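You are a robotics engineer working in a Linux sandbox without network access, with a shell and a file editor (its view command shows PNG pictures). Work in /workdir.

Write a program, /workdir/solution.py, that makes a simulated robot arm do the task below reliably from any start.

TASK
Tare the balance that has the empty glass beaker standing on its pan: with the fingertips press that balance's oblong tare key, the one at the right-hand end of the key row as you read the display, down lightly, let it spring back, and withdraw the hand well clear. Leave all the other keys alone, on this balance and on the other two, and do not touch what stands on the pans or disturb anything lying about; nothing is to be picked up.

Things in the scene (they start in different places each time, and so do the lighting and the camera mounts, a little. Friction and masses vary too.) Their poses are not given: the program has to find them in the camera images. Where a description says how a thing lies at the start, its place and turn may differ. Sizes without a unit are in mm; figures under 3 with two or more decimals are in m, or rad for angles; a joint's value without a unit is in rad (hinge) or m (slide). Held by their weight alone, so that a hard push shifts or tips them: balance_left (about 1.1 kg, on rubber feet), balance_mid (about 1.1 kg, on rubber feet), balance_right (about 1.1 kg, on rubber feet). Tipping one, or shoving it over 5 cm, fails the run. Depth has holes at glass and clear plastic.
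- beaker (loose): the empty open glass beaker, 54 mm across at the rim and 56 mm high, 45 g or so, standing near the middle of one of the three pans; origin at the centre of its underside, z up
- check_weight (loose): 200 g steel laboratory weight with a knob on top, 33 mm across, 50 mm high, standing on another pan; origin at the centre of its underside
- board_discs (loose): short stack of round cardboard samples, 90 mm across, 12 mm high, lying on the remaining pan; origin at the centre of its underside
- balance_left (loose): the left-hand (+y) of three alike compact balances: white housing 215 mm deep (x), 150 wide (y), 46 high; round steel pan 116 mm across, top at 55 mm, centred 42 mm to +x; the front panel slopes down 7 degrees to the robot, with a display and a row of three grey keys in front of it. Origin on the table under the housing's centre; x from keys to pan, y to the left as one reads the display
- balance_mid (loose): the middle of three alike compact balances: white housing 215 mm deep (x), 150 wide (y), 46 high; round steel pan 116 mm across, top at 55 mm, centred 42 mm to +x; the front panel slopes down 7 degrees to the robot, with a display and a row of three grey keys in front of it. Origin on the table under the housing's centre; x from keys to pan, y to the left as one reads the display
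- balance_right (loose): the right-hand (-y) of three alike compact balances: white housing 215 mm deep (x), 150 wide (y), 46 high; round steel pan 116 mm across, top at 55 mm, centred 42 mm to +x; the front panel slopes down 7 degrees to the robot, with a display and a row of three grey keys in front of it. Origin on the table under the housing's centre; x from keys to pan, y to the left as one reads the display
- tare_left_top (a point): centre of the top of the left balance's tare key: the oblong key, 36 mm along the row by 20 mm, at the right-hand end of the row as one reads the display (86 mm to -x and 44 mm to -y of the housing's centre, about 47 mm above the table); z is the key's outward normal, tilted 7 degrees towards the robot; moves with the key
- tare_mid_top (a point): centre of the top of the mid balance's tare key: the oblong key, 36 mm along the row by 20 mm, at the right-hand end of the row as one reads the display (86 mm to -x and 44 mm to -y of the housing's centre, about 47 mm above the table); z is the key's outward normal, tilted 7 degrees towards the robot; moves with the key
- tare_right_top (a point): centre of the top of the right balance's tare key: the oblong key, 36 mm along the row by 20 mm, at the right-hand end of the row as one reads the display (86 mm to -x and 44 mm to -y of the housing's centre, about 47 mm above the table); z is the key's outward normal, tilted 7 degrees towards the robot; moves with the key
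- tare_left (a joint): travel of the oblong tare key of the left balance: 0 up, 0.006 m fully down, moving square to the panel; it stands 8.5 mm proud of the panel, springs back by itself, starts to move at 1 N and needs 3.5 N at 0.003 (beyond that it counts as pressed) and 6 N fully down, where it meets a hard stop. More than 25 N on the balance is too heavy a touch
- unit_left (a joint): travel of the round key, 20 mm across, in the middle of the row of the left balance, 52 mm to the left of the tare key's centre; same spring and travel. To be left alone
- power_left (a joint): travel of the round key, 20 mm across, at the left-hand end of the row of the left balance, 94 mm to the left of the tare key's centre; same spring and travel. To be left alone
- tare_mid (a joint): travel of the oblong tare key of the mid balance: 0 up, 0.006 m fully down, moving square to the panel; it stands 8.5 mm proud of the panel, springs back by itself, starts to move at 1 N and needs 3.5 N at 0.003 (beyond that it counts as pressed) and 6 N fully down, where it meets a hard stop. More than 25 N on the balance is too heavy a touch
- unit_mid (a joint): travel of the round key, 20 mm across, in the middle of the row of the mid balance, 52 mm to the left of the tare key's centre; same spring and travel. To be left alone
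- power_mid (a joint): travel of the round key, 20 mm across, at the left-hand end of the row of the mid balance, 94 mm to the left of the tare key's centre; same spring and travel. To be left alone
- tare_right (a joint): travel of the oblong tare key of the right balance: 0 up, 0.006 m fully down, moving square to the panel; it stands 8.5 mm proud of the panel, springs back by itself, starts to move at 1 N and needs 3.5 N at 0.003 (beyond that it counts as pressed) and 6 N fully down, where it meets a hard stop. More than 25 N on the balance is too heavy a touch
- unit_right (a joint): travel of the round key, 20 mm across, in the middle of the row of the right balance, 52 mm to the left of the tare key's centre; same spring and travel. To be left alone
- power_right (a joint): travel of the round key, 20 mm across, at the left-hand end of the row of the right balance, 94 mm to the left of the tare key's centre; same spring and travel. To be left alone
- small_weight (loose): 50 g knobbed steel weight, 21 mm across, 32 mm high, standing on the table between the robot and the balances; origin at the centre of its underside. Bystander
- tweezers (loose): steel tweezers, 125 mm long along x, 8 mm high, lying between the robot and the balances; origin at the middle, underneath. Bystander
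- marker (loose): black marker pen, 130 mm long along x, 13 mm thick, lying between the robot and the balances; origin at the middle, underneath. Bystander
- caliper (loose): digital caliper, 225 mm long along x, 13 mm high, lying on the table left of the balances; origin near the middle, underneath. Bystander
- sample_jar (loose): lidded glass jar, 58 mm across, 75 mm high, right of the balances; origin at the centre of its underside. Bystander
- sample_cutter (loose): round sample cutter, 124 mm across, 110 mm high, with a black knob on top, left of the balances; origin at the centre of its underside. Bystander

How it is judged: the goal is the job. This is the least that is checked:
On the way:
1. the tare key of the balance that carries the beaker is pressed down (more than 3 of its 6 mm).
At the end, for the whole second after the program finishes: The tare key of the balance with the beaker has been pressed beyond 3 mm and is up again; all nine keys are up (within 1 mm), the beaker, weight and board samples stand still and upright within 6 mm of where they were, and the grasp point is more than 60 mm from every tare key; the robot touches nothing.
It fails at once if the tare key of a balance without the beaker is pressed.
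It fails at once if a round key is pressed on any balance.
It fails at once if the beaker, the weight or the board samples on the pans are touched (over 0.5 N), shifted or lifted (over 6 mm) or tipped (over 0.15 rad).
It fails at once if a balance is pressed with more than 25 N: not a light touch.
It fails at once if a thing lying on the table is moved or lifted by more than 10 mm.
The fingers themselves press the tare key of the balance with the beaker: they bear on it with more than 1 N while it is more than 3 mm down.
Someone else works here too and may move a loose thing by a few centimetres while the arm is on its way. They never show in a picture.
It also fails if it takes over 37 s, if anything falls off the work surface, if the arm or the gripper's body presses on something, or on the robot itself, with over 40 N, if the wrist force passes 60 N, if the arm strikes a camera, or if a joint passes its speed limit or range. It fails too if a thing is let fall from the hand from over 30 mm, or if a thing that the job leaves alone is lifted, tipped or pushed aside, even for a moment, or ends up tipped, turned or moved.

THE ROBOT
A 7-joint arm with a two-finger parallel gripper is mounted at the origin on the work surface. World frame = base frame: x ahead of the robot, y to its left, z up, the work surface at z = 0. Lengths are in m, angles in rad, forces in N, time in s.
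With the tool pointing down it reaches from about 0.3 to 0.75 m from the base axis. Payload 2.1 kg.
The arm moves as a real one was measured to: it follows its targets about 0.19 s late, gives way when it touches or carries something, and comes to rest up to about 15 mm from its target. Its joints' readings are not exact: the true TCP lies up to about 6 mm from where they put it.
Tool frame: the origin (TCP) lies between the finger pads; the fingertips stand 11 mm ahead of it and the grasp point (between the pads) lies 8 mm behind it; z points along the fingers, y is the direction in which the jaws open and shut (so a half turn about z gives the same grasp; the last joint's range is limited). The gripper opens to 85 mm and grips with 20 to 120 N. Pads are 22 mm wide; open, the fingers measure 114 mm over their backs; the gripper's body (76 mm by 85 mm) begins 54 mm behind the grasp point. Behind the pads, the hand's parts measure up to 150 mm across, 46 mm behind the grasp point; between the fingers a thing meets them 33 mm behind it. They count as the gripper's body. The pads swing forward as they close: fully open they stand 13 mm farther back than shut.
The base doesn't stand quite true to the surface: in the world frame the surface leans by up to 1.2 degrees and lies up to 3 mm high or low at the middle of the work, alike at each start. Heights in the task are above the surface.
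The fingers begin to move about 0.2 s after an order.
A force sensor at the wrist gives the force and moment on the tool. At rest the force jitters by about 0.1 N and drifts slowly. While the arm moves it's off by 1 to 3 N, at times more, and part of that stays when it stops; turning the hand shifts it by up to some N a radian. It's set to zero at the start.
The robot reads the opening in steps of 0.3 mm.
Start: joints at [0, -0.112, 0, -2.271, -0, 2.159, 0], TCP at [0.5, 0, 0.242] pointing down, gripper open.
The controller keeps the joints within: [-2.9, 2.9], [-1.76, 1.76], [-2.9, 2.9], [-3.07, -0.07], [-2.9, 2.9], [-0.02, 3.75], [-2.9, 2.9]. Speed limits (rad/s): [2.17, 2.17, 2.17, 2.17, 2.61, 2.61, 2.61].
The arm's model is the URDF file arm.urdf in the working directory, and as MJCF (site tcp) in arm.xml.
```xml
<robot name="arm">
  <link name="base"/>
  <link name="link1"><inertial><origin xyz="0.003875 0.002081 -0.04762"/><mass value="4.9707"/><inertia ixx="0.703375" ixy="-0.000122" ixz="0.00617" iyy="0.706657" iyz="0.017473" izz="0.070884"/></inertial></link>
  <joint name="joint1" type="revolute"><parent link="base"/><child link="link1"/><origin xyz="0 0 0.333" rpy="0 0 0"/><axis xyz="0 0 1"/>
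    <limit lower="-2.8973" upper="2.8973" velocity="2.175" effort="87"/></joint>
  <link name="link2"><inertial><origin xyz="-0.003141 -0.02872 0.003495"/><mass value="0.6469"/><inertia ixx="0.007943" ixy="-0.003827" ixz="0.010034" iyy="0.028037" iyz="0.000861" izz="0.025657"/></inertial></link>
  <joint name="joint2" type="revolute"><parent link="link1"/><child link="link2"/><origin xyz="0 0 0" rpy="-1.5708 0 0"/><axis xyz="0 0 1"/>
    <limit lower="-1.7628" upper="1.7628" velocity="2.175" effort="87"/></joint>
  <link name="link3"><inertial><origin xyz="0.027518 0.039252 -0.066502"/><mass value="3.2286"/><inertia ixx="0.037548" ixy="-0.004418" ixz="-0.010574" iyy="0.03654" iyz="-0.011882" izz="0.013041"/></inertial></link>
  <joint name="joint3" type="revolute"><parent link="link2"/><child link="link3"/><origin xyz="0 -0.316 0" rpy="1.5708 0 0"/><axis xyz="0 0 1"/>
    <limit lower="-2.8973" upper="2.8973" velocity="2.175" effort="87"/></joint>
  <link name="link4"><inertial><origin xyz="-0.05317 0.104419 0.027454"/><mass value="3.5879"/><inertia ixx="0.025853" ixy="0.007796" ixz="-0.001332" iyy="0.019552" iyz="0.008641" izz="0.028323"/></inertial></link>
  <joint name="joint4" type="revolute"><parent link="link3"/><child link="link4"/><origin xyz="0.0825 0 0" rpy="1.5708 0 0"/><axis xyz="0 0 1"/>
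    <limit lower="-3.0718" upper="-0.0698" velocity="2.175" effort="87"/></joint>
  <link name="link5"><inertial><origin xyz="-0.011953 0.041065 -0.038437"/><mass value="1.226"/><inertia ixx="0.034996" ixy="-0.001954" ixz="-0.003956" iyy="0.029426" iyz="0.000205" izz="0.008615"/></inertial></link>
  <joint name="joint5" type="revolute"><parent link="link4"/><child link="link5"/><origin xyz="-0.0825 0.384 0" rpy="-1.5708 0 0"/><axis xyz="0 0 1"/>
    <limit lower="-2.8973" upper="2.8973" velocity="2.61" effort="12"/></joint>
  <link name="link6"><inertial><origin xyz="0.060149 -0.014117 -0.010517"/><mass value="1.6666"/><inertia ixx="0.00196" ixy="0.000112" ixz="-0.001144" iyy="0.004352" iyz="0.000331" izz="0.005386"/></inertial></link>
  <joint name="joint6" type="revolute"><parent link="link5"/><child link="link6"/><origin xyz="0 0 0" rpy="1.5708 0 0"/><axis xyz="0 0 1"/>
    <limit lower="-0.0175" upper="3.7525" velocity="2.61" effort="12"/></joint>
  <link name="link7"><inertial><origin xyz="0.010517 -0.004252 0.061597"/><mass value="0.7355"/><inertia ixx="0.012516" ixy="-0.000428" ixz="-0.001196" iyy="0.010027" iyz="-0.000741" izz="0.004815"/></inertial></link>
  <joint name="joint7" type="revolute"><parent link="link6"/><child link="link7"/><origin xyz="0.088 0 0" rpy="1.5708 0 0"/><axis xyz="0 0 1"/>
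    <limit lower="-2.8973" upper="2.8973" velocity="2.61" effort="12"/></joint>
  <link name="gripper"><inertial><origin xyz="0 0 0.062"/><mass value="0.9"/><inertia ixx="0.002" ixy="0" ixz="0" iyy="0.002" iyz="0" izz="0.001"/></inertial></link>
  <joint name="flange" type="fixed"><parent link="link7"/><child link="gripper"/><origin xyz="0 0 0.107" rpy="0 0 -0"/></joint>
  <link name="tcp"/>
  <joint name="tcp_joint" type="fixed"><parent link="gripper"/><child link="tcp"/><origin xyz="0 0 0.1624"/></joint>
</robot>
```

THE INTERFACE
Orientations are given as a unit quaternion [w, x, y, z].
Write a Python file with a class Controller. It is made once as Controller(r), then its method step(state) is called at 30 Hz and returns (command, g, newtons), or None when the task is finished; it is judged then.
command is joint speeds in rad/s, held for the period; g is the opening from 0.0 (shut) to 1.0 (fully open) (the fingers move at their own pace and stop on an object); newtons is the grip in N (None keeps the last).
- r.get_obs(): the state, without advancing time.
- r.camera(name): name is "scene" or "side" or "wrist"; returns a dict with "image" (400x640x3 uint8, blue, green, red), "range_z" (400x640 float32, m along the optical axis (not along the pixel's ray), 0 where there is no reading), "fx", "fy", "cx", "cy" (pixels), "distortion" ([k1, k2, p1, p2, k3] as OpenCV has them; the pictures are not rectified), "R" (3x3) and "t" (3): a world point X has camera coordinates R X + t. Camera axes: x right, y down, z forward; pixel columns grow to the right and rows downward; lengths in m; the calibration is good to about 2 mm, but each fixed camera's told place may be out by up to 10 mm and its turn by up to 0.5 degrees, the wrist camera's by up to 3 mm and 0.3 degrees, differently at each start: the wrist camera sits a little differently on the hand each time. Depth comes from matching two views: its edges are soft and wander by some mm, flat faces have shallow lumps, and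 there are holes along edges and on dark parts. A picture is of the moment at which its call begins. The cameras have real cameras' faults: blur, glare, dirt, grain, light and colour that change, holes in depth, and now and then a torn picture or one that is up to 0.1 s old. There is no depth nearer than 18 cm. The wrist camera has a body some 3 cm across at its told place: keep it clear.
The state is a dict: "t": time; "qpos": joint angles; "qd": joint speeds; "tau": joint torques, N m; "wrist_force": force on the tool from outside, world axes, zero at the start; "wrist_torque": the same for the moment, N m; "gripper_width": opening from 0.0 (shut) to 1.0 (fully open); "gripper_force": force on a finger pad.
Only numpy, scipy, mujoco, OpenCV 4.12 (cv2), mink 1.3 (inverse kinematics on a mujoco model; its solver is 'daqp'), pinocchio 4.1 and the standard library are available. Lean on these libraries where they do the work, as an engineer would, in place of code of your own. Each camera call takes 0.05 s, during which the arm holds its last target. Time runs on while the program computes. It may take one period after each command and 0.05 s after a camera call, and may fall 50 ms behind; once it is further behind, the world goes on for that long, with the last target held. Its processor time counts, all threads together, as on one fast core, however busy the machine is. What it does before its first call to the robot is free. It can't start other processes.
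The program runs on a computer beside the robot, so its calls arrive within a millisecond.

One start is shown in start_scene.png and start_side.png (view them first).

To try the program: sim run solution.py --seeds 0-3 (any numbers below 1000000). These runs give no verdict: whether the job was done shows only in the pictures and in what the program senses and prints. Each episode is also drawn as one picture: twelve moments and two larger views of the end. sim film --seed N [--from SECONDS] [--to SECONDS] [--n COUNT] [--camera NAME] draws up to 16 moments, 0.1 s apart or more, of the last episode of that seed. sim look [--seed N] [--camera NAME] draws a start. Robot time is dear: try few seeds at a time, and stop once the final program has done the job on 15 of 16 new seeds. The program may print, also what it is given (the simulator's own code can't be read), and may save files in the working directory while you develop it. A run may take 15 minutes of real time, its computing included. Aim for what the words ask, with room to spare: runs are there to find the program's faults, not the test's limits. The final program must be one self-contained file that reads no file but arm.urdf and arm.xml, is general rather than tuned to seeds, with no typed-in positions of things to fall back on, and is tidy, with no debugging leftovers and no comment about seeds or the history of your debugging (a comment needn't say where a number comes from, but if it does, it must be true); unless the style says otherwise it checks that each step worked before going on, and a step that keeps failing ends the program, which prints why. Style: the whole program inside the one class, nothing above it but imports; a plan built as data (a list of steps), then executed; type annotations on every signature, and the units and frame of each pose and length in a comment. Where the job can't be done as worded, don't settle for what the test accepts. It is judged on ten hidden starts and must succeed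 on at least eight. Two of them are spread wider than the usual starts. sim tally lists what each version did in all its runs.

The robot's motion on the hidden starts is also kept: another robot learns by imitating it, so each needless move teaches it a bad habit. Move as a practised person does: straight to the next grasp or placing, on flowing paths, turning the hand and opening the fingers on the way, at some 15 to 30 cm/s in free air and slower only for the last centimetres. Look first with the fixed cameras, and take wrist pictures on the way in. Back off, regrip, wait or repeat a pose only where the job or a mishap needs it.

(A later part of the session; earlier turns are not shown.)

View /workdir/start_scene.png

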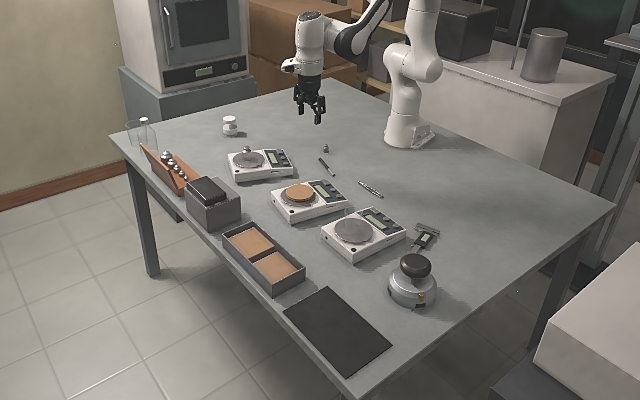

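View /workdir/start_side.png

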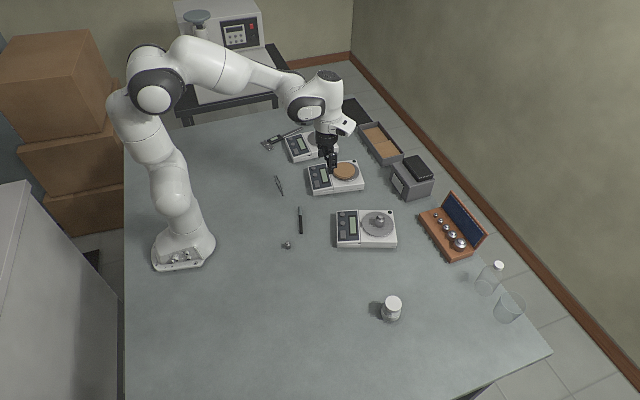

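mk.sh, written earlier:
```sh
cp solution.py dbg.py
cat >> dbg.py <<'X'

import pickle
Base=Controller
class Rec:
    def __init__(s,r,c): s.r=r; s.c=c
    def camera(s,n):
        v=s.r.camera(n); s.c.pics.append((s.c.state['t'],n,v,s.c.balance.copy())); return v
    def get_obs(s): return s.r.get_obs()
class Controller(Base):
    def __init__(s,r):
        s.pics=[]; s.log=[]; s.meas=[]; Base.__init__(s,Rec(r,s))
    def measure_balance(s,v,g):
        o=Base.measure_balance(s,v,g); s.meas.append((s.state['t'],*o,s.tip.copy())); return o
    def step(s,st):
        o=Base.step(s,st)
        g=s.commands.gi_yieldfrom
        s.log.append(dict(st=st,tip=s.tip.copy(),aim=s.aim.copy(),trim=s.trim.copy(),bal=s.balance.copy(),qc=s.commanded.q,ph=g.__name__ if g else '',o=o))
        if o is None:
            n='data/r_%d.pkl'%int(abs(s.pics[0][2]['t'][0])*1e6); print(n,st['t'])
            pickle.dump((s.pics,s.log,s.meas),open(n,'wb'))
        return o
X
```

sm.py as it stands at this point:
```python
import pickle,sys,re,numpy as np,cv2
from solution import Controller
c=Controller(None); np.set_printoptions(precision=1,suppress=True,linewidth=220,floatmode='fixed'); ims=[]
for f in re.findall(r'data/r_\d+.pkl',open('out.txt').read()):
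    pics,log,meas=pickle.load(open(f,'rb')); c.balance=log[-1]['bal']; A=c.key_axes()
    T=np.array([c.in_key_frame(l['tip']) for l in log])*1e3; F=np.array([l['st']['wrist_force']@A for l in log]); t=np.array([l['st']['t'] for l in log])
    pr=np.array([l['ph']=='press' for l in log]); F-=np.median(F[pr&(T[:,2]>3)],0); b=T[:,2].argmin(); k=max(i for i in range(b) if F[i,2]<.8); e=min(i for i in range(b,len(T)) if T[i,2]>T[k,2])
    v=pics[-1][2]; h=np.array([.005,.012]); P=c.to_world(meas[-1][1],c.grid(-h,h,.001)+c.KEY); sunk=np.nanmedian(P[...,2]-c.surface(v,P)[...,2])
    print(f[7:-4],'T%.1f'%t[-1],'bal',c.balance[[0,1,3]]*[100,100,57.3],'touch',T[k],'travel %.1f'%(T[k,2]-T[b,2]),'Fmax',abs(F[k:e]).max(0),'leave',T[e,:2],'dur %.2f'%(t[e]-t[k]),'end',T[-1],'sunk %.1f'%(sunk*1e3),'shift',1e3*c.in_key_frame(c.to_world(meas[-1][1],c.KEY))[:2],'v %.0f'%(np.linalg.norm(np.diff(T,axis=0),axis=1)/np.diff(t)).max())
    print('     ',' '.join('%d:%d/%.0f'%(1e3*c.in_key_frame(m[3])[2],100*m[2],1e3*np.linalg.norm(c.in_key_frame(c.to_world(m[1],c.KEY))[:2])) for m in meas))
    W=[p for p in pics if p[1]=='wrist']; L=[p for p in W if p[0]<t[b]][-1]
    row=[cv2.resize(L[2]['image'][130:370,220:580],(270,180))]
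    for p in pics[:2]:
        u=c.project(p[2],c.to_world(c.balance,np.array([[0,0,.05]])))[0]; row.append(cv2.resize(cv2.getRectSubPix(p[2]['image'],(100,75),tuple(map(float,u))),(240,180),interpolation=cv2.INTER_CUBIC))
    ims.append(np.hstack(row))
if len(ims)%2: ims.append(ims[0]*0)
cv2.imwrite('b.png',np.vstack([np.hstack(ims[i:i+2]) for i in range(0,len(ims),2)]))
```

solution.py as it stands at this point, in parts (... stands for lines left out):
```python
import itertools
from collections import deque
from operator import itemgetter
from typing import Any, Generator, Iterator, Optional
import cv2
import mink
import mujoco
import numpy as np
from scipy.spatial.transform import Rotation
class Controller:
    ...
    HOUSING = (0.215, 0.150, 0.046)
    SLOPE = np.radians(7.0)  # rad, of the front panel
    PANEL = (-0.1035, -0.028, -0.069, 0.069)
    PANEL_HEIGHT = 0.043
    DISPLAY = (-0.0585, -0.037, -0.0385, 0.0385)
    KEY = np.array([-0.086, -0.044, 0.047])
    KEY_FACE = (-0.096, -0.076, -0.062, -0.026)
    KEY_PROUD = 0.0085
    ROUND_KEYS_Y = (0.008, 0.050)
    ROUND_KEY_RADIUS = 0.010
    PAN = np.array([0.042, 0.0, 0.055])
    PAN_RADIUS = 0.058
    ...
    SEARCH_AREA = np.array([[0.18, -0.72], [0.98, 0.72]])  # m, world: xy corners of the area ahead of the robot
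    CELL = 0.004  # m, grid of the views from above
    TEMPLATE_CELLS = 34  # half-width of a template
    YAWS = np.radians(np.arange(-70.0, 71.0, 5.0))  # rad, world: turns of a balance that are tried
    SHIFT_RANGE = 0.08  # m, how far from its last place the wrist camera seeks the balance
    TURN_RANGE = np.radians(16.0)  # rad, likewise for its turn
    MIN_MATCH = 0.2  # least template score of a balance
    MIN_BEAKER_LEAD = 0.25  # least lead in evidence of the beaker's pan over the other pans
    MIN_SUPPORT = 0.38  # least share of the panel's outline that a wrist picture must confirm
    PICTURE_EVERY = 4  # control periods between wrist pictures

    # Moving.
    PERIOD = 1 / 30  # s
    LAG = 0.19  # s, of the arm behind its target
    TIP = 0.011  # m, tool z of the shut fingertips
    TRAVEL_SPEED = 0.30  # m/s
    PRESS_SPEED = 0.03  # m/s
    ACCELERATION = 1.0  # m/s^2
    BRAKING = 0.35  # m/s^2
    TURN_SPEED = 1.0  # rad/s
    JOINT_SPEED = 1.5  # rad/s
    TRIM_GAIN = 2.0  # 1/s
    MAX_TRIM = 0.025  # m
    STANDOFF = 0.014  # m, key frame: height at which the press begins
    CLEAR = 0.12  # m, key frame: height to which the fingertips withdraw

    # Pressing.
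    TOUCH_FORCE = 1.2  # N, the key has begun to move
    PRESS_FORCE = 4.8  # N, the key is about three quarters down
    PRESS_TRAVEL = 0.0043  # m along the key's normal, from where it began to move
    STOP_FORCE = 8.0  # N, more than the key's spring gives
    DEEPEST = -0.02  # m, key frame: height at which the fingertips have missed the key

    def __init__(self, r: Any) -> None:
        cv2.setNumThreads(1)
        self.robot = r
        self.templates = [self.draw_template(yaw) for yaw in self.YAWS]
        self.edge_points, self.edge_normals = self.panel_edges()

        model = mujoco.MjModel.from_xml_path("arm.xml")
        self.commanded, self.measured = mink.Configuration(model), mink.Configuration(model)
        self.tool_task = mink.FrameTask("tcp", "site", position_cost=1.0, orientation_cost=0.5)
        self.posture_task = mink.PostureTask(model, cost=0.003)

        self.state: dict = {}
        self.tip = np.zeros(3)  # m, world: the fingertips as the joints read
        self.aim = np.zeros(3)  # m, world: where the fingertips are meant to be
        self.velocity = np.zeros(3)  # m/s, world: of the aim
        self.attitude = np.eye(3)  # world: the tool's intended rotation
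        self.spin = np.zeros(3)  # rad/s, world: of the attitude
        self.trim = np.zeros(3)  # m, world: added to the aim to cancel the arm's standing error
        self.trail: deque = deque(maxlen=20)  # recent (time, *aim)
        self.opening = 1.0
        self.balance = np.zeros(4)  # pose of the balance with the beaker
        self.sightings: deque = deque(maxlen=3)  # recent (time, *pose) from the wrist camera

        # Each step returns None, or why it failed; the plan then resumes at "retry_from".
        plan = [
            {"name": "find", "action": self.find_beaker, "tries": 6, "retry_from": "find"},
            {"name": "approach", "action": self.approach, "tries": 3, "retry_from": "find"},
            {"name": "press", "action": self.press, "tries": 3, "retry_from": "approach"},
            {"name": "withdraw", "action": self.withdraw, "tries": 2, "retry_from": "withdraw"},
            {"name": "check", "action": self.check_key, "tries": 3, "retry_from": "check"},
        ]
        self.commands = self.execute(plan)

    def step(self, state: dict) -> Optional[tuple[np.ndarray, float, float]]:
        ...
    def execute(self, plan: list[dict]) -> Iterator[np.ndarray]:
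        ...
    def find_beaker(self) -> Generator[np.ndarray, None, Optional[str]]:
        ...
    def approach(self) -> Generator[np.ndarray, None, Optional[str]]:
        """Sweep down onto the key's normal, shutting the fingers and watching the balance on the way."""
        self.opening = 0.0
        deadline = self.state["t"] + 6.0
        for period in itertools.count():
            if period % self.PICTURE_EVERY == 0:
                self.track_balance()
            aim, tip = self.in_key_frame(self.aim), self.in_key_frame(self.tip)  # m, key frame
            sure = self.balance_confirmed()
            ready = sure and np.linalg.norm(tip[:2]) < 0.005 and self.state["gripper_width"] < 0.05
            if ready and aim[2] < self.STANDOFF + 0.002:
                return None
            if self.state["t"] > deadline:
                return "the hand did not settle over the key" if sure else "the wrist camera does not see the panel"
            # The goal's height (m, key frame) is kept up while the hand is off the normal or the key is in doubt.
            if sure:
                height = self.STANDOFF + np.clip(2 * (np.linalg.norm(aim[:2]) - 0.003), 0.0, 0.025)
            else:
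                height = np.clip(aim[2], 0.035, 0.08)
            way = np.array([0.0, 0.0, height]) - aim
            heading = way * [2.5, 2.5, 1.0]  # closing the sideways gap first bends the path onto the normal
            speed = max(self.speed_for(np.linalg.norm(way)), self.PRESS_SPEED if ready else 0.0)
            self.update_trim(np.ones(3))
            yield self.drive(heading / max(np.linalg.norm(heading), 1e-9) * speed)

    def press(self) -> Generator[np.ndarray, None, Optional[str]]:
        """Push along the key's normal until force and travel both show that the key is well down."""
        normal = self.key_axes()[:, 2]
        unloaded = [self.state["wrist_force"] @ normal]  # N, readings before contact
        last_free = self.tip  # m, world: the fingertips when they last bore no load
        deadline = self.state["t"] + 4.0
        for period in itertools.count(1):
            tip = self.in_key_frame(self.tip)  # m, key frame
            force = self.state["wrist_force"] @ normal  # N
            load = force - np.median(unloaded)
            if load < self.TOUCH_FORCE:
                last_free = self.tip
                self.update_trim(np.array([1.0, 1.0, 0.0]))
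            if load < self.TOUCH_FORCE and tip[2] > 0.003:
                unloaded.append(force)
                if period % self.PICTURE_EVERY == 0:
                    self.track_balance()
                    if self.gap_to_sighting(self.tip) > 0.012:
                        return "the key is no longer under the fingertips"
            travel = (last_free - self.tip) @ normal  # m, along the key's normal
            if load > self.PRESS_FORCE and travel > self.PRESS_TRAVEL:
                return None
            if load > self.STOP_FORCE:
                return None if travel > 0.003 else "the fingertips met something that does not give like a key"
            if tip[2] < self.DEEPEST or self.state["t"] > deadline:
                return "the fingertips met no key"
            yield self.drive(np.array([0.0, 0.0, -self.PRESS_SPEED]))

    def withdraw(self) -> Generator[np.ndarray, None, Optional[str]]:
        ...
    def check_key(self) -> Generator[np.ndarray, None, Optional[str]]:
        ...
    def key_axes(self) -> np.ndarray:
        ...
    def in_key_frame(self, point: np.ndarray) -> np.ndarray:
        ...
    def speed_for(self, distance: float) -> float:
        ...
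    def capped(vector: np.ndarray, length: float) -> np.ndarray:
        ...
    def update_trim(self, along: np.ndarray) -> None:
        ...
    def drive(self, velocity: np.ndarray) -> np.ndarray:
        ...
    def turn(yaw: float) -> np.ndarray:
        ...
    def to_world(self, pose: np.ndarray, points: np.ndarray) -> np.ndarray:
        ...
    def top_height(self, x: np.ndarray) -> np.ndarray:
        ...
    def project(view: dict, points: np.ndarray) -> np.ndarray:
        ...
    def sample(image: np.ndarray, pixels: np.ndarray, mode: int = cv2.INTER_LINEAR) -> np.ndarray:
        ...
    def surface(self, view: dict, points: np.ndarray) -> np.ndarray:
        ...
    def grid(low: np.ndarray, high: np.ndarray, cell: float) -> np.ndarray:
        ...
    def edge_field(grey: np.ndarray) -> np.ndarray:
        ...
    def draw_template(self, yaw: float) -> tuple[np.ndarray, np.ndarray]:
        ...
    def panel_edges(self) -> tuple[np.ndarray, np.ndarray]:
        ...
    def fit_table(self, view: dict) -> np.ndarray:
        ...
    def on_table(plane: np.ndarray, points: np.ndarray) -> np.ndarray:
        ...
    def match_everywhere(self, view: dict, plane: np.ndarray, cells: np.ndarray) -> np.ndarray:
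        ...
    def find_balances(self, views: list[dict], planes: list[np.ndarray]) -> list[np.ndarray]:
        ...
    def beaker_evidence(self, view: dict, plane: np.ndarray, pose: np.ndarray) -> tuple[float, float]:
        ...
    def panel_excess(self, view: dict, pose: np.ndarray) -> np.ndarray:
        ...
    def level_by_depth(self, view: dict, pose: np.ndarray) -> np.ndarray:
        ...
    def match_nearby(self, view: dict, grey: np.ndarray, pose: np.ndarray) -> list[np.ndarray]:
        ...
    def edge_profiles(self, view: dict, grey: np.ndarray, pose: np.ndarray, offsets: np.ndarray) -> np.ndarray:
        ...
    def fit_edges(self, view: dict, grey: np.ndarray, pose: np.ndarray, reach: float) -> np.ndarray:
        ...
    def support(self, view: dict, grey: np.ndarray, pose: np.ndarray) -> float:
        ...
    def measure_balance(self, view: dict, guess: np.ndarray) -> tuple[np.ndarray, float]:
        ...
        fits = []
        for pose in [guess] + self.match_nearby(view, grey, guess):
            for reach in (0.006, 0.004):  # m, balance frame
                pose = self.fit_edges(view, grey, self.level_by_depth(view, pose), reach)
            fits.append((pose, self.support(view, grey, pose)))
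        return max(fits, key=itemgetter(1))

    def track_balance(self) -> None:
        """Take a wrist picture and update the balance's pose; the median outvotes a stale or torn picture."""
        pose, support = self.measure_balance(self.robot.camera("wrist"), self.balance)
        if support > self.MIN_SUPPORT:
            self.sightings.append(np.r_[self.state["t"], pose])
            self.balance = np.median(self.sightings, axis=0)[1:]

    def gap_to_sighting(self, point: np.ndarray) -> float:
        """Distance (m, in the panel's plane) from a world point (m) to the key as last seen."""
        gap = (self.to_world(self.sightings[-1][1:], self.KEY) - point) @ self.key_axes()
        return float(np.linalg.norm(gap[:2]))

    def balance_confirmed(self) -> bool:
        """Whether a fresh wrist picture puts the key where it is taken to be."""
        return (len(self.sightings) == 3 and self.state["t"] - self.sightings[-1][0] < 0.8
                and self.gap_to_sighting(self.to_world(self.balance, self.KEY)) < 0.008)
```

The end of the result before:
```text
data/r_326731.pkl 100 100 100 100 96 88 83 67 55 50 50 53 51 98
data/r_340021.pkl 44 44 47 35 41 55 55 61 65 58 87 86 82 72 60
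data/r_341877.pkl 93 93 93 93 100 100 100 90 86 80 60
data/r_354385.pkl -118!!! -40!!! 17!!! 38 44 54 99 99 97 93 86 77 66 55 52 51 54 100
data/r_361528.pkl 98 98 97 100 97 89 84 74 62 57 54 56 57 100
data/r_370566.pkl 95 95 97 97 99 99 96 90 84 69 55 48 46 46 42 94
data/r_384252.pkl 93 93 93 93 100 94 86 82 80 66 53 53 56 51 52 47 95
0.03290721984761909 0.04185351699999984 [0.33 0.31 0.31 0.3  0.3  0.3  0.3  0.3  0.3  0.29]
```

```bash
cd /workdir; cat > ed4.py <<'E'
s=open('solution.py').read()
def rep(a,b):
    global s
    assert s.count(a)==1,a
    s=s.replace(a,b)
rep("MIN_SUPPORT = 0.38","MIN_SUPPORT = 0.45")
rep("    PICTURE_EVERY","    FRESH = 0.8  # s, for which a sighting of the panel is trusted\n    PICTURE_EVERY")
rep("PRESS_FORCE = 4.8  # N, the key is about three quarters down","PRESS_FORCE = 4.4  # N, the key is two thirds down; the arm's lag carries it further")
rep("PRESS_TRAVEL = 0.0043","PRESS_TRAVEL = 0.004")
rep("    PRESS_SPEED = 0.03  # m/s\n","    LANDING_SPEED = 0.04  # m/s\n    PRESS_SPEED = 0.02  # m/s\n")
rep("self.PRESS_SPEED if ready","self.LANDING_SPEED if ready")
rep("            if load < self.TOUCH_FORCE and tip[2] > 0.003:\n","            landing = load < self.TOUCH_FORCE and tip[2] > 0.003\n            if landing:\n")
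rep("[0.0, 0.0, -self.PRESS_SPEED]","[0.0, 0.0, -(self.LANDING_SPEED if landing else self.PRESS_SPEED)]")
rep('''            else:
                height = np.clip(aim[2], 0.035, 0.08)
''','''            elif self.panel_in_sight():
                height = np.clip(aim[2], 0.035, self.VIEW_HEIGHT)
            else:
                height = self.VIEW_HEIGHT
''')
rep("    STANDOFF =","    VIEW_HEIGHT = 0.08  # m, key frame: height from which the fingers hide little of the panel\n    STANDOFF =")
a=s.index("    def balance_confirmed")
s=s[:a]+'''    def panel_in_sight(self) -> bool:
        """Whether the wrist camera has seen the panel three times, the last of them just now."""
        return len(self.sightings) == 3 and self.state["t"] - self.sightings[-1][0] < self.FRESH

    def balance_confirmed(self) -> bool:
        """Whether a fresh wrist picture puts the key where it is taken to be."""
        return self.panel_in_sight() and self.gap_to_sighting(self.to_world(self.balance, self.KEY)) < 0.008
'''
open('solution.py','w').write(s)
E
python ed4.py; sed -i 's/pickle.dump((s.pics,/pickle.dump((s.pics[:2]+s.pics[2:][-30:],/' mk.sh; sh mk.sh
python - <<'E'
s=open('dbg.py').read()
s=s.replace("v=s.r.camera(n); ","""v=s.r.camera(n)
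        if not hasattr(s,'k'): s.k={353407:0,353288:1,358827:2}[int(abs(v['t'][0])*1e6)]; s.on=True
        z,d=[(.16,(.03,-.03,0)),(.10,(0,.04,0)),(.072,(-.03,.025,0))][s.k]
        if s.c.tip[2]<z: s.on=False
        if s.on: v['t']=v['t']-np.asarray(v['R'])@np.array(d)
        """)
open('dbg2.py','w').write(s)
E
sim run dbg2.py --seeds 7-9 | tee out.txt | grep -v "drawn\|printed"; python sm.py
```

View /workdir/b.png

```text
seed 7: ran (7.42 s, 0.36 s of it while the program computed)
  peaks (forces smoothed over 0.04 s; joint_speed as a share of its limit): {'wrist_N': 5.69, 'joint_speed': 0.45}
    The balance with the beaker is tared.
    data/r_395685.pkl 6.0083
seed 8: ran (7.69 s, 0.29 s of it while the program computed)
  peaks (forces smoothed over 0.04 s; joint_speed as a share of its limit): {'wrist_N': 6.48, 'joint_speed': 0.27}
    The balance with the beaker is tared.
    data/r_326989.pkl 6.3417
seed 9: ran (9.2 s, 0.28 s of it while the program computed)
  peaks (forces smoothed over 0.04 s; joint_speed as a share of its limit): {'wrist_N': 10.78, 'joint_speed': 0.34}
    press failed: the fingertips met something that does not give like a key
    The balance with the beaker is tared.
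    data/r_319777.pkl 7.85
3 run
395685 T6.0 bal [ 60.1  35.7 -24.1] touch [ 2.8  0.0 -3.1] travel 6.1 Fmax [1.9 4.1 5.9] leave [4.8 2.9] dur 0.97 end [  4.9   4.8 113.6] sunk 1.4 shift [ 3.1 -0.4] v 253
      154:0/30 154:0/30 155:0/30 153:0/30 149:0/30 145:20/41 138:50/44 132:52/44 126:60/44 119:98/45 105:99/45 84:100/2 59:96/2 39:94/2 32:94/2 33:87/2 32:69/1 23:59/1 14:56/0 10:57/0 5:55/0 113:95/3
326989 T6.3 bal [51.5 32.7 15.5] touch [-3.1 -1.6 -3.1] travel 6.2 Fmax [5.0 1.4 5.8] leave [-1.0 -1.1] dur 0.83 end [  9.8   1.4 111.8] sunk 1.0 shift [ 1.3 -1.7] v 249
      176:9/37 176:9/37 175:13/37 168:27/39 161:44/37 155:53/38 149:98/35 144:90/34 137:91/35 121:94/38 100:86/39 77:85/40 53:86/40 32:69/1 17:58/1 13:59/1 16:64/1 20:74/1 21:71/1 15:63/0 13:59/0 11:56/0 7:53/0 111:100/2
319777 T7.8 bal [55.9  8.6  2.2] touch [-28.0  25.9 -11.3] travel 0.8 Fmax [ 5.0  0.9 10.4] leave [-26.6  26.0] dur 0.37 end [ 10.4  -4.5 111.2] sunk 0.8 shift [ 0.3 -2.6] v 259
      174:100/35 174:100/35 169:99/36 156:100/36 135:96/36 110:81/37 87:60/38 64:49/38 42:46/39 21:31/1 13:28/1 9:27/1 112:81/2 120:86/2 116:77/2 105:75/2 87:75/1 64:73/1 39:63/1 17:50/0 9:53/0 4:57/0 111:100/3
```

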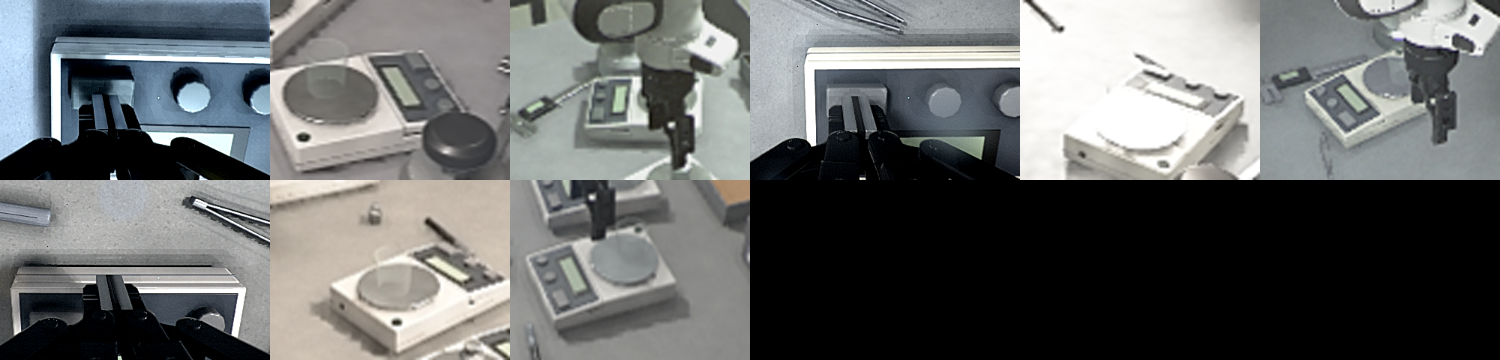

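```bash
cd /workdir; cat > ed5.py <<'E'
s=open('solution.py').read()
def rep(a,b):
    global s
    assert s.count(a)==1,a
    s=s.replace(a,b)
a=s.index("    def track_balance"); b=s.index("    def panel_in_sight")
s=s[:a]+'''    def track_balance(self) -> None:
        """Update the balance's pose from a wrist picture, and from a second one if it seems to have moved.

        The median of three sightings outvotes a stale or torn picture.
        """
        for _ in range(2):
            self.last_fit, support = self.measure_balance(self.robot.camera("wrist"), self.balance)
            if support > self.MIN_SUPPORT:
                self.sightings.append(np.r_[self.state["t"], self.last_fit])
                self.balance = np.median(self.sightings, axis=0)[1:]
            if self.balance_confirmed() or not self.panel_in_sight():
                return

    def gap_to_key(self, point: np.ndarray) -> float:
        """Distance (m, key-frame xy) from a world point (m) to where the last wrist picture puts the key."""
        gap = (self.to_world(self.last_fit, self.KEY) - point) @ self.key_axes()
        return float(np.linalg.norm(gap[:2]))

'''+s[b:]
s=s.replace("gap_to_sighting","gap_to_key")
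rep("        self.sightings: deque","        self.last_fit = np.zeros(4)  # its best pose in the last wrist picture, however poorly supported\n        self.sightings: deque")
open('solution.py','w').write(s)
E
grep -q last_fit solution.py || python ed5.py; sh mk.sh
python - <<'E'
s=open('dbg2.py').read(); open('dbg2.py','w').write(open('solution.py').read()+s[s.index("\nimport pickle"):])
E
(sim run dbg2.py --seeds 9; sim run dbg.py --seeds 10-13) | tee out.txt | grep -v "drawn\|printed"; python sm.py; sed -n 1,275p solution.py
```

View /workdir/b.png

```text
seed 9: ran (8.02 s, 0.38 s of it while the program computed)
  peaks (forces smoothed over 0.04 s; joint_speed as a share of its limit): {'wrist_N': 6.43, 'joint_speed': 0.32}
    press failed: the key is no longer under the fingertips
    The balance with the beaker is tared.
    data/r_319777.pkl 6.5917
1 run
seed 10: ran (6.37 s, 0.28 s of it while the program computed)
  peaks (forces smoothed over 0.04 s; joint_speed as a share of its limit): {'wrist_N': 6.47, 'joint_speed': 0.23}
    The balance with the beaker is tared.
    data/r_363089.pkl 5.025
seed 11: ran (5.55 s, 0.3 s of it while the program computed)
  peaks (forces smoothed over 0.04 s; joint_speed as a share of its limit): {'wrist_N': 6.42, 'joint_speed': 0.35}
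    The balance with the beaker is tared.
    data/r_348320.pkl 4.2
seed 12: ran (6.82 s, 0.3 s of it while the program computed)
  peaks (forces smoothed over 0.04 s; joint_speed as a share of its limit): {'wrist_N': 6.44, 'joint_speed': 0.24}
    The balance with the beaker is tared.
    data/r_375953.pkl 5.4667
seed 13: ran (5.57 s, 0.35 s of it while the program computed)
  peaks (forces smoothed over 0.04 s; joint_speed as a share of its limit): {'wrist_N': 6.23, 'joint_speed': 0.32}
    The balance with the beaker is tared.
    data/r_329310.pkl 4.2167
4 run
319777 T6.6 bal [55.9  8.6  2.2] touch [ 0.5 -1.1 -2.0] travel 6.4 Fmax [4.9 0.7 5.8] leave [ 2.3 -1.3] dur 0.83 end [ 10.4  -4.4 110.9] sunk 0.7 shift [ 0.2 -2.6] v 247
      174:100/36 174:100/35 170:99/36 156:100/36 135:97/36 110:81/37 87:60/38 64:49/38 42:45/39 21:32/1 21:32/1 111:80/2 111:80/2 120:85/2 119:80/2 107:77/2 84:76/1 57:67/1 34:57/0 16:53/0 10:55/0 5:55/0 110:100/3
363089 T5.0 bal [ 60.3 -25.6   2.8] touch [2.0 0.1 0.6] travel 5.5 Fmax [4.0 3.2 6.2] leave [ 4.4 -1.5] dur 0.83 end [ 11.0  -5.7 113.4] sunk 0.5 shift [-0.5 -2.5] v 248
      183:62/7 183:62/7 182:62/7 176:75/7 171:93/5 166:93/4 156:93/3 145:100/2 132:68/1 117:91/1 99:86/1 78:83/1 53:78/1 30:63/1 15:59/0 9:54/0 5:56/0 113:100/3
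348320 T4.2 bal [ 59.8  11.6 -17.0] touch [ 0.7 -1.5 -1.1] travel 6.1 Fmax [4.3 2.3 5.1] leave [ 3.7 -0.5] dur 0.80 end [ 10.0   3.6 111.5] sunk 1.5 shift [ 2.3 -1.5] v 247
      173:100/4 173:100/4 172:100/4 160:99/4 141:100/3 116:95/3 89:89/2 62:86/1 39:71/1 17:57/0 10:56/0 6:56/0 111:100/3
375953 T5.5 bal [55.4 39.9 14.3] touch [ 1.4 -1.1 -3.5] travel 5.7 Fmax [4.7 1.3 5.8] leave [ 5.7 -0.3] dur 0.90 end [ 11.9   1.4 114.2] sunk 1.0 shift [ 1.4 -2.1] v 252
      180:0/11 180:0/11 180:0/11 173:0/11 166:-12/18 161:38/4 157:41/3 152:91/4 143:99/4 134:97/3 124:93/3 107:88/2 80:82/2 53:70/1 31:59/1 16:50/0 10:52/0 6:50/0 114:100/3
329310 T4.2 bal [ 54.8   7.0 -14.9] touch [-0.2 -1.8 -3.5] travel 5.3 Fmax [5.3 1.4 5.2] leave [ 1.8 -1.5] dur 0.73 end [  9.5   2.5 110.7] sunk 1.3 shift [ 1.5 -2.1] v 249
      170:96/6 170:96/6 166:94/6 150:98/5 127:100/4 101:93/3 77:86/2 53:80/1 33:60/1 16:50/1 9:53/0 5:50/0 110:95/3
import itertools
from collections import deque
from operator import itemgetter
from typing import Any, Generator, Iterator, Optional

import cv2
import mink
import mujoco
import numpy as np
from scipy.spatial.transform import Rotation


class Controller:
    """Presses the tare key of the balance that carries the glass beaker.

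    The fixed cameras find the balances and the beaker, the wrist camera follows the chosen
    balance's panel on the way in, and the wrist force governs the press.

    Lengths are in m, angles in rad, forces in N, times in s. Frames:
      world    the robot's base: x ahead, y to the left, z up
      balance  origin on the table under the housing's centre, x from keys to pan, z up
      key      origin at the centre of the tare key's top, z its outward normal, y along the key row
      tool     origin at the TCP, z along the fingers
    A balance's "pose" is (x, y, z, yaw) of its frame in the world frame (m, rad).
    """

    # The balance (m, balance frame). Rectangles are (x from, x to, y from, y to).
    HOUSING = (0.215, 0.150, 0.046)
    SLOPE = np.radians(7.0)  # rad, of the front panel
    PANEL = (-0.1035, -0.028, -0.069, 0.069)
    PANEL_HEIGHT = 0.043
    DISPLAY = (-0.0585, -0.037, -0.0385, 0.0385)
    KEY = np.array([-0.086, -0.044, 0.047])
    KEY_FACE = (-0.096, -0.076, -0.062, -0.026)
    KEY_PROUD = 0.0085
    ROUND_KEYS_Y = (0.008, 0.050)
    ROUND_KEY_RADIUS = 0.010
    PAN = np.array([0.042, 0.0, 0.055])
    PAN_RADIUS = 0.058

    # Seeing.
    SEARCH_AREA = np.array([[0.18, -0.72], [0.98, 0.72]])  # m, world: xy corners of the area ahead of the robot
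    CELL = 0.004  # m, grid of the views from above
    TEMPLATE_CELLS = 34  # half-width of a template
    YAWS = np.radians(np.arange(-70.0, 71.0, 5.0))  # rad, world: turns of a balance that are tried
    SHIFT_RANGE = 0.08  # m, how far from its last place the wrist camera seeks the balance
    TURN_RANGE = np.radians(16.0)  # rad, likewise for its turn
    MIN_MATCH = 0.2  # least template score of a balance
    MIN_BEAKER_LEAD = 0.25  # least lead in evidence of the beaker's pan over the other pans
    MIN_SUPPORT = 0.45  # least share of the panel's outline that a wrist picture must confirm
    FRESH = 0.8  # s, for which a sighting of the panel is trusted
    PICTURE_EVERY = 4  # control periods between wrist pictures

    # Moving.
    PERIOD = 1 / 30  # s
    LAG = 0.19  # s, of the arm behind its target
    TIP = 0.011  # m, tool z of the shut fingertips
    TRAVEL_SPEED = 0.30  # m/s
    LANDING_SPEED = 0.04  # m/s
    PRESS_SPEED = 0.02  # m/s
    ACCELERATION = 1.0  # m/s^2
    BRAKING = 0.35  # m/s^2
    TURN_SPEED = 1.0  # rad/s
    JOINT_SPEED = 1.5  # rad/s
    TRIM_GAIN = 2.0  # 1/s
    MAX_TRIM = 0.025  # m
    VIEW_HEIGHT = 0.08  # m, key frame: height from which the fingers hide little of the panel
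    STANDOFF = 0.014  # m, key frame: height at which the press begins
    CLEAR = 0.12  # m, key frame: height to which the fingertips withdraw

    # Pressing.
    TOUCH_FORCE = 1.2  # N, the key has begun to move
    PRESS_FORCE = 4.4  # N, the key is two thirds down; the arm's lag carries it further
    PRESS_TRAVEL = 0.004  # m along the key's normal, from where it began to move
    STOP_FORCE = 8.0  # N, more than the key's spring gives
    DEEPEST = -0.02  # m, key frame: height at which the fingertips have missed the key

    def __init__(self, r: Any) -> None:
        cv2.setNumThreads(1)
        self.robot = r
        self.templates = [self.draw_template(yaw) for yaw in self.YAWS]
        self.edge_points, self.edge_normals = self.panel_edges()

        model = mujoco.MjModel.from_xml_path("arm.xml")
        self.commanded, self.measured = mink.Configuration(model), mink.Configuration(model)
        self.tool_task = mink.FrameTask("tcp", "site", position_cost=1.0, orientation_cost=0.5)
        self.posture_task = mink.PostureTask(model, cost=0.003)

        self.state: dict = {}
        self.tip = np.zeros(3)  # m, world: the fingertips as the joints read
        self.aim = np.zeros(3)  # m, world: where the fingertips are meant to be
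        self.velocity = np.zeros(3)  # m/s, world: of the aim
        self.attitude = np.eye(3)  # world: the tool's intended rotation
        self.spin = np.zeros(3)  # rad/s, world: of the attitude
        self.trim = np.zeros(3)  # m, world: added to the aim to cancel the arm's standing error
        self.trail: deque = deque(maxlen=20)  # recent (time, *aim)
        self.opening = 1.0
        self.balance = np.zeros(4)  # pose of the balance with the beaker
        self.last_fit = np.zeros(4)  # its best pose in the last wrist picture, however poorly supported
        self.sightings: deque = deque(maxlen=3)  # recent (time, *pose) from the wrist camera

        # Each step returns None, or why it failed; the plan then resumes at "retry_from".
        plan = [
            {"name": "find", "action": self.find_beaker, "tries": 6, "retry_from": "find"},
            {"name": "approach", "action": self.approach, "tries": 3, "retry_from": "find"},
            {"name": "press", "action": self.press, "tries": 3, "retry_from": "approach"},
            {"name": "withdraw", "action": self.withdraw, "tries": 2, "retry_from": "withdraw"},
            {"name": "check", "action": self.check_key, "tries": 3, "retry_from": "check"},
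        ]
        self.commands = self.execute(plan)

    def step(self, state: dict) -> Optional[tuple[np.ndarray, float, float]]:
        """Joint speeds (rad/s), opening and grip (N) for this period, or None when finished."""
        self.state = state
        self.measured.update(np.asarray(state["qpos"]))
        self.tip = self.measured.get_transform_frame_to_world("tcp", "site").apply(np.array([0, 0, self.TIP]))
        speeds = next(self.commands, None)
        return None if speeds is None else (speeds, self.opening, 20.0)

    def execute(self, plan: list[dict]) -> Iterator[np.ndarray]:
        """Run the plan, yielding joint speeds (rad/s); after a failed move the hand first rises clear."""
        self.commanded.update(self.measured.q)
        self.posture_task.set_target(self.measured.q)
        self.aim = self.tip.copy()
        self.attitude = self.measured.get_transform_frame_to_world("tcp", "site").rotation().as_matrix()
        names = [step["name"] for step in plan]
        failures = [0] * len(plan)
        index = 0
        while index < len(plan):
            step = plan[index]
            fault = yield from step["action"]()
            if fault is None:
                index += 1
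                continue
            print(f"{step['name']} failed: {fault}")
            if step["name"] in ("approach", "press"):
                yield from self.withdraw()
            failures[index] += 1
            if failures[index] == step["tries"]:
                print(f"Giving up: {step['name']} failed {step['tries']} times.")
                return
            index = names.index(step["retry_from"])
        print("The balance with the beaker is tared.")

    # ------------------------------------------------------------------ steps

    def find_beaker(self) -> Generator[np.ndarray, None, Optional[str]]:
        """Choose the balance with the beaker from the two fixed cameras."""
        views = [self.robot.camera(name) for name in ("scene", "side")]
        planes = [self.fit_table(view) for view in views]
        balances = self.find_balances(views, planes)
        evidence = []
        for poses in balances:
            values, trust = zip(*map(self.beaker_evidence, views, planes, poses))
            evidence.append(np.average(values, weights=trust))
        yield np.zeros(7)
        ranked = sorted(evidence + [0.4] * (3 - len(evidence)))  # an unseen pan counts as a doubtful one
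        if not evidence or max(evidence) - ranked[1] < self.MIN_BEAKER_LEAD:
            return f"no pan clearly carries the beaker (evidence per balance found: {np.round(evidence, 2)})"
        self.balance = balances[int(np.argmax(evidence))].mean(axis=0)
        self.sightings.clear()
        return None

    def approach(self) -> Generator[np.ndarray, None, Optional[str]]:
        """Sweep down onto the key's normal, shutting the fingers and watching the balance on the way."""
        self.opening = 0.0
        deadline = self.state["t"] + 6.0
        for period in itertools.count():
            if period % self.PICTURE_EVERY == 0:
                self.track_balance()
            aim, tip = self.in_key_frame(self.aim), self.in_key_frame(self.tip)  # m, key frame
            sure = self.balance_confirmed()
            ready = sure and np.linalg.norm(tip[:2]) < 0.005 and self.state["gripper_width"] < 0.05
            if ready and aim[2] < self.STANDOFF + 0.002:
                return None
            if self.state["t"] > deadline:
                return "the hand did not settle over the key" if sure else "the wrist camera does not see the panel"
            # The goal's height (m, key frame) is kept up while the hand is off the normal or the key is in doubt.
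            if sure:
                height = self.STANDOFF + np.clip(2 * (np.linalg.norm(aim[:2]) - 0.003), 0.0, 0.025)
            elif self.panel_in_sight():
                height = np.clip(aim[2], 0.035, self.VIEW_HEIGHT)
            else:
                height = self.VIEW_HEIGHT
            way = np.array([0.0, 0.0, height]) - aim
            heading = way * [2.5, 2.5, 1.0]  # closing the sideways gap first bends the path onto the normal
            speed = max(self.speed_for(np.linalg.norm(way)), self.LANDING_SPEED if ready else 0.0)
            self.update_trim(np.ones(3))
            yield self.drive(heading / max(np.linalg.norm(heading), 1e-9) * speed)

    def press(self) -> Generator[np.ndarray, None, Optional[str]]:
        """Push along the key's normal until force and travel both show that the key is well down."""
        normal = self.key_axes()[:, 2]
        unloaded = [self.state["wrist_force"] @ normal]  # N, readings before contact
        last_free = self.tip  # m, world: the fingertips when they last bore no load
        deadline = self.state["t"] + 4.0
        for period in itertools.count(1):
            tip = self.in_key_frame(self.tip)  # m, key frame
            force = self.state["wrist_force"] @ normal  # N
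            load = force - np.median(unloaded)
            if load < self.TOUCH_FORCE:
                last_free = self.tip
                self.update_trim(np.array([1.0, 1.0, 0.0]))
            landing = load < self.TOUCH_FORCE and tip[2] > 0.003
            if landing:
                unloaded.append(force)
                if period % self.PICTURE_EVERY == 0:
                    self.track_balance()
                    if self.gap_to_key(self.tip) > 0.012:
                        return "the key is no longer under the fingertips"
            travel = (last_free - self.tip) @ normal  # m, along the key's normal
            if load > self.PRESS_FORCE and travel > self.PRESS_TRAVEL:
                return None
            if load > self.STOP_FORCE:
                return None if travel > 0.003 else "the fingertips met something that does not give like a key"
            if tip[2] < self.DEEPEST or self.state["t"] > deadline:
                return "the fingertips met no key"
            yield self.drive(np.array([0.0, 0.0, -(self.LANDING_SPEED if landing else self.PRESS_SPEED)]))

    def withdraw(self) -> Generator[np.ndarray, None, Optional[str]]:
        """Let go of the key and lift the hand well clear, in one stroke along the key's normal."""
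        deadline = self.state["t"] + 3.0
        while self.state["t"] < deadline:
            rise = max(self.CLEAR - self.in_key_frame(self.aim)[2], 0.0)  # m, key frame
            if rise < 0.001 and self.in_key_frame(self.tip)[2] > self.CLEAR - 0.025:
                return None
            self.trim *= 0.9  # joint friction, which the trim made up for, now acts the other way
            yield self.drive(np.array([0.0, 0.0, self.speed_for(rise)]))
        return "the hand did not rise clear"

    def check_key(self) -> Generator[np.ndarray, None, Optional[str]]:
        """See in the wrist camera's depth that the key stands proud of the panel again."""
        yield np.zeros(7)
        view = self.robot.camera("wrist")
        pose, support = self.measure_balance(view, self.balance)
        half = np.array([0.005, 0.012])  # m, balance frame: the middle of the key's top
        points = self.to_world(pose, self.grid(-half, half, 0.001) + self.KEY)
        sunk = points[..., 2] - self.surface(view, points)[..., 2]  # m, world z
        if support < self.MIN_SUPPORT or np.isfinite(sunk).sum() < 20:
            return "the wrist camera does not see the key"
        return None if np.nanmedian(sunk) < 0.003 else "the key has not sprung back"

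    # ------------------------------------------------------------------ arm

    def key_axes(self) -> np.ndarray:
        """Rotation of the key frame in the world frame."""
        return Rotation.from_euler("ZY", [self.balance[3], -self.SLOPE]).as_matrix()

    def in_key_frame(self, point: np.ndarray) -> np.ndarray:
        """A world point (m) in the key frame (m)."""
        return (point - self.to_world(self.balance, self.KEY)) @ self.key_axes()

    def speed_for(self, distance: float) -> float:
        """Speed (m/s) that comes smoothly to rest in `distance` (m)."""
        return min(self.TRAVEL_SPEED, np.sqrt(2 * self.BRAKING * distance), 10.0 * distance)

    @staticmethod
    def capped(vector: np.ndarray, length: float) -> np.ndarray:
        """`vector`, shortened to `length` (in the same unit) if it is longer."""
        return vector * (length / max(np.linalg.norm(vector), length))

    def update_trim(self, along: np.ndarray) -> None:
        """Integrate the fingertips' error, allowing for the arm's lag, on the key-frame axes marked in `along`."""
        if self.trail and np.linalg.norm(self.velocity) < 0.2:
            times, *path = np.transpose(self.trail)
            due = np.array([np.interp(self.state["t"] - self.LAG, times, axis) for axis in path])  # m, world
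            axes = self.key_axes()
            error = axes @ (along * ((due - self.tip) @ axes))
            self.trim = self.capped(self.trim + self.TRIM_GAIN * self.PERIOD * error, self.MAX_TRIM)

    def drive(self, velocity: np.ndarray) -> np.ndarray:
        """Joint speeds (rad/s) that move the fingertips at `velocity` (m/s, key frame), squaring up the hand."""
        axes = self.key_axes()
        self.velocity += self.capped(axes @ velocity - self.velocity, self.ACCELERATION * self.PERIOD)
        self.aim = self.aim + self.velocity * self.PERIOD
```

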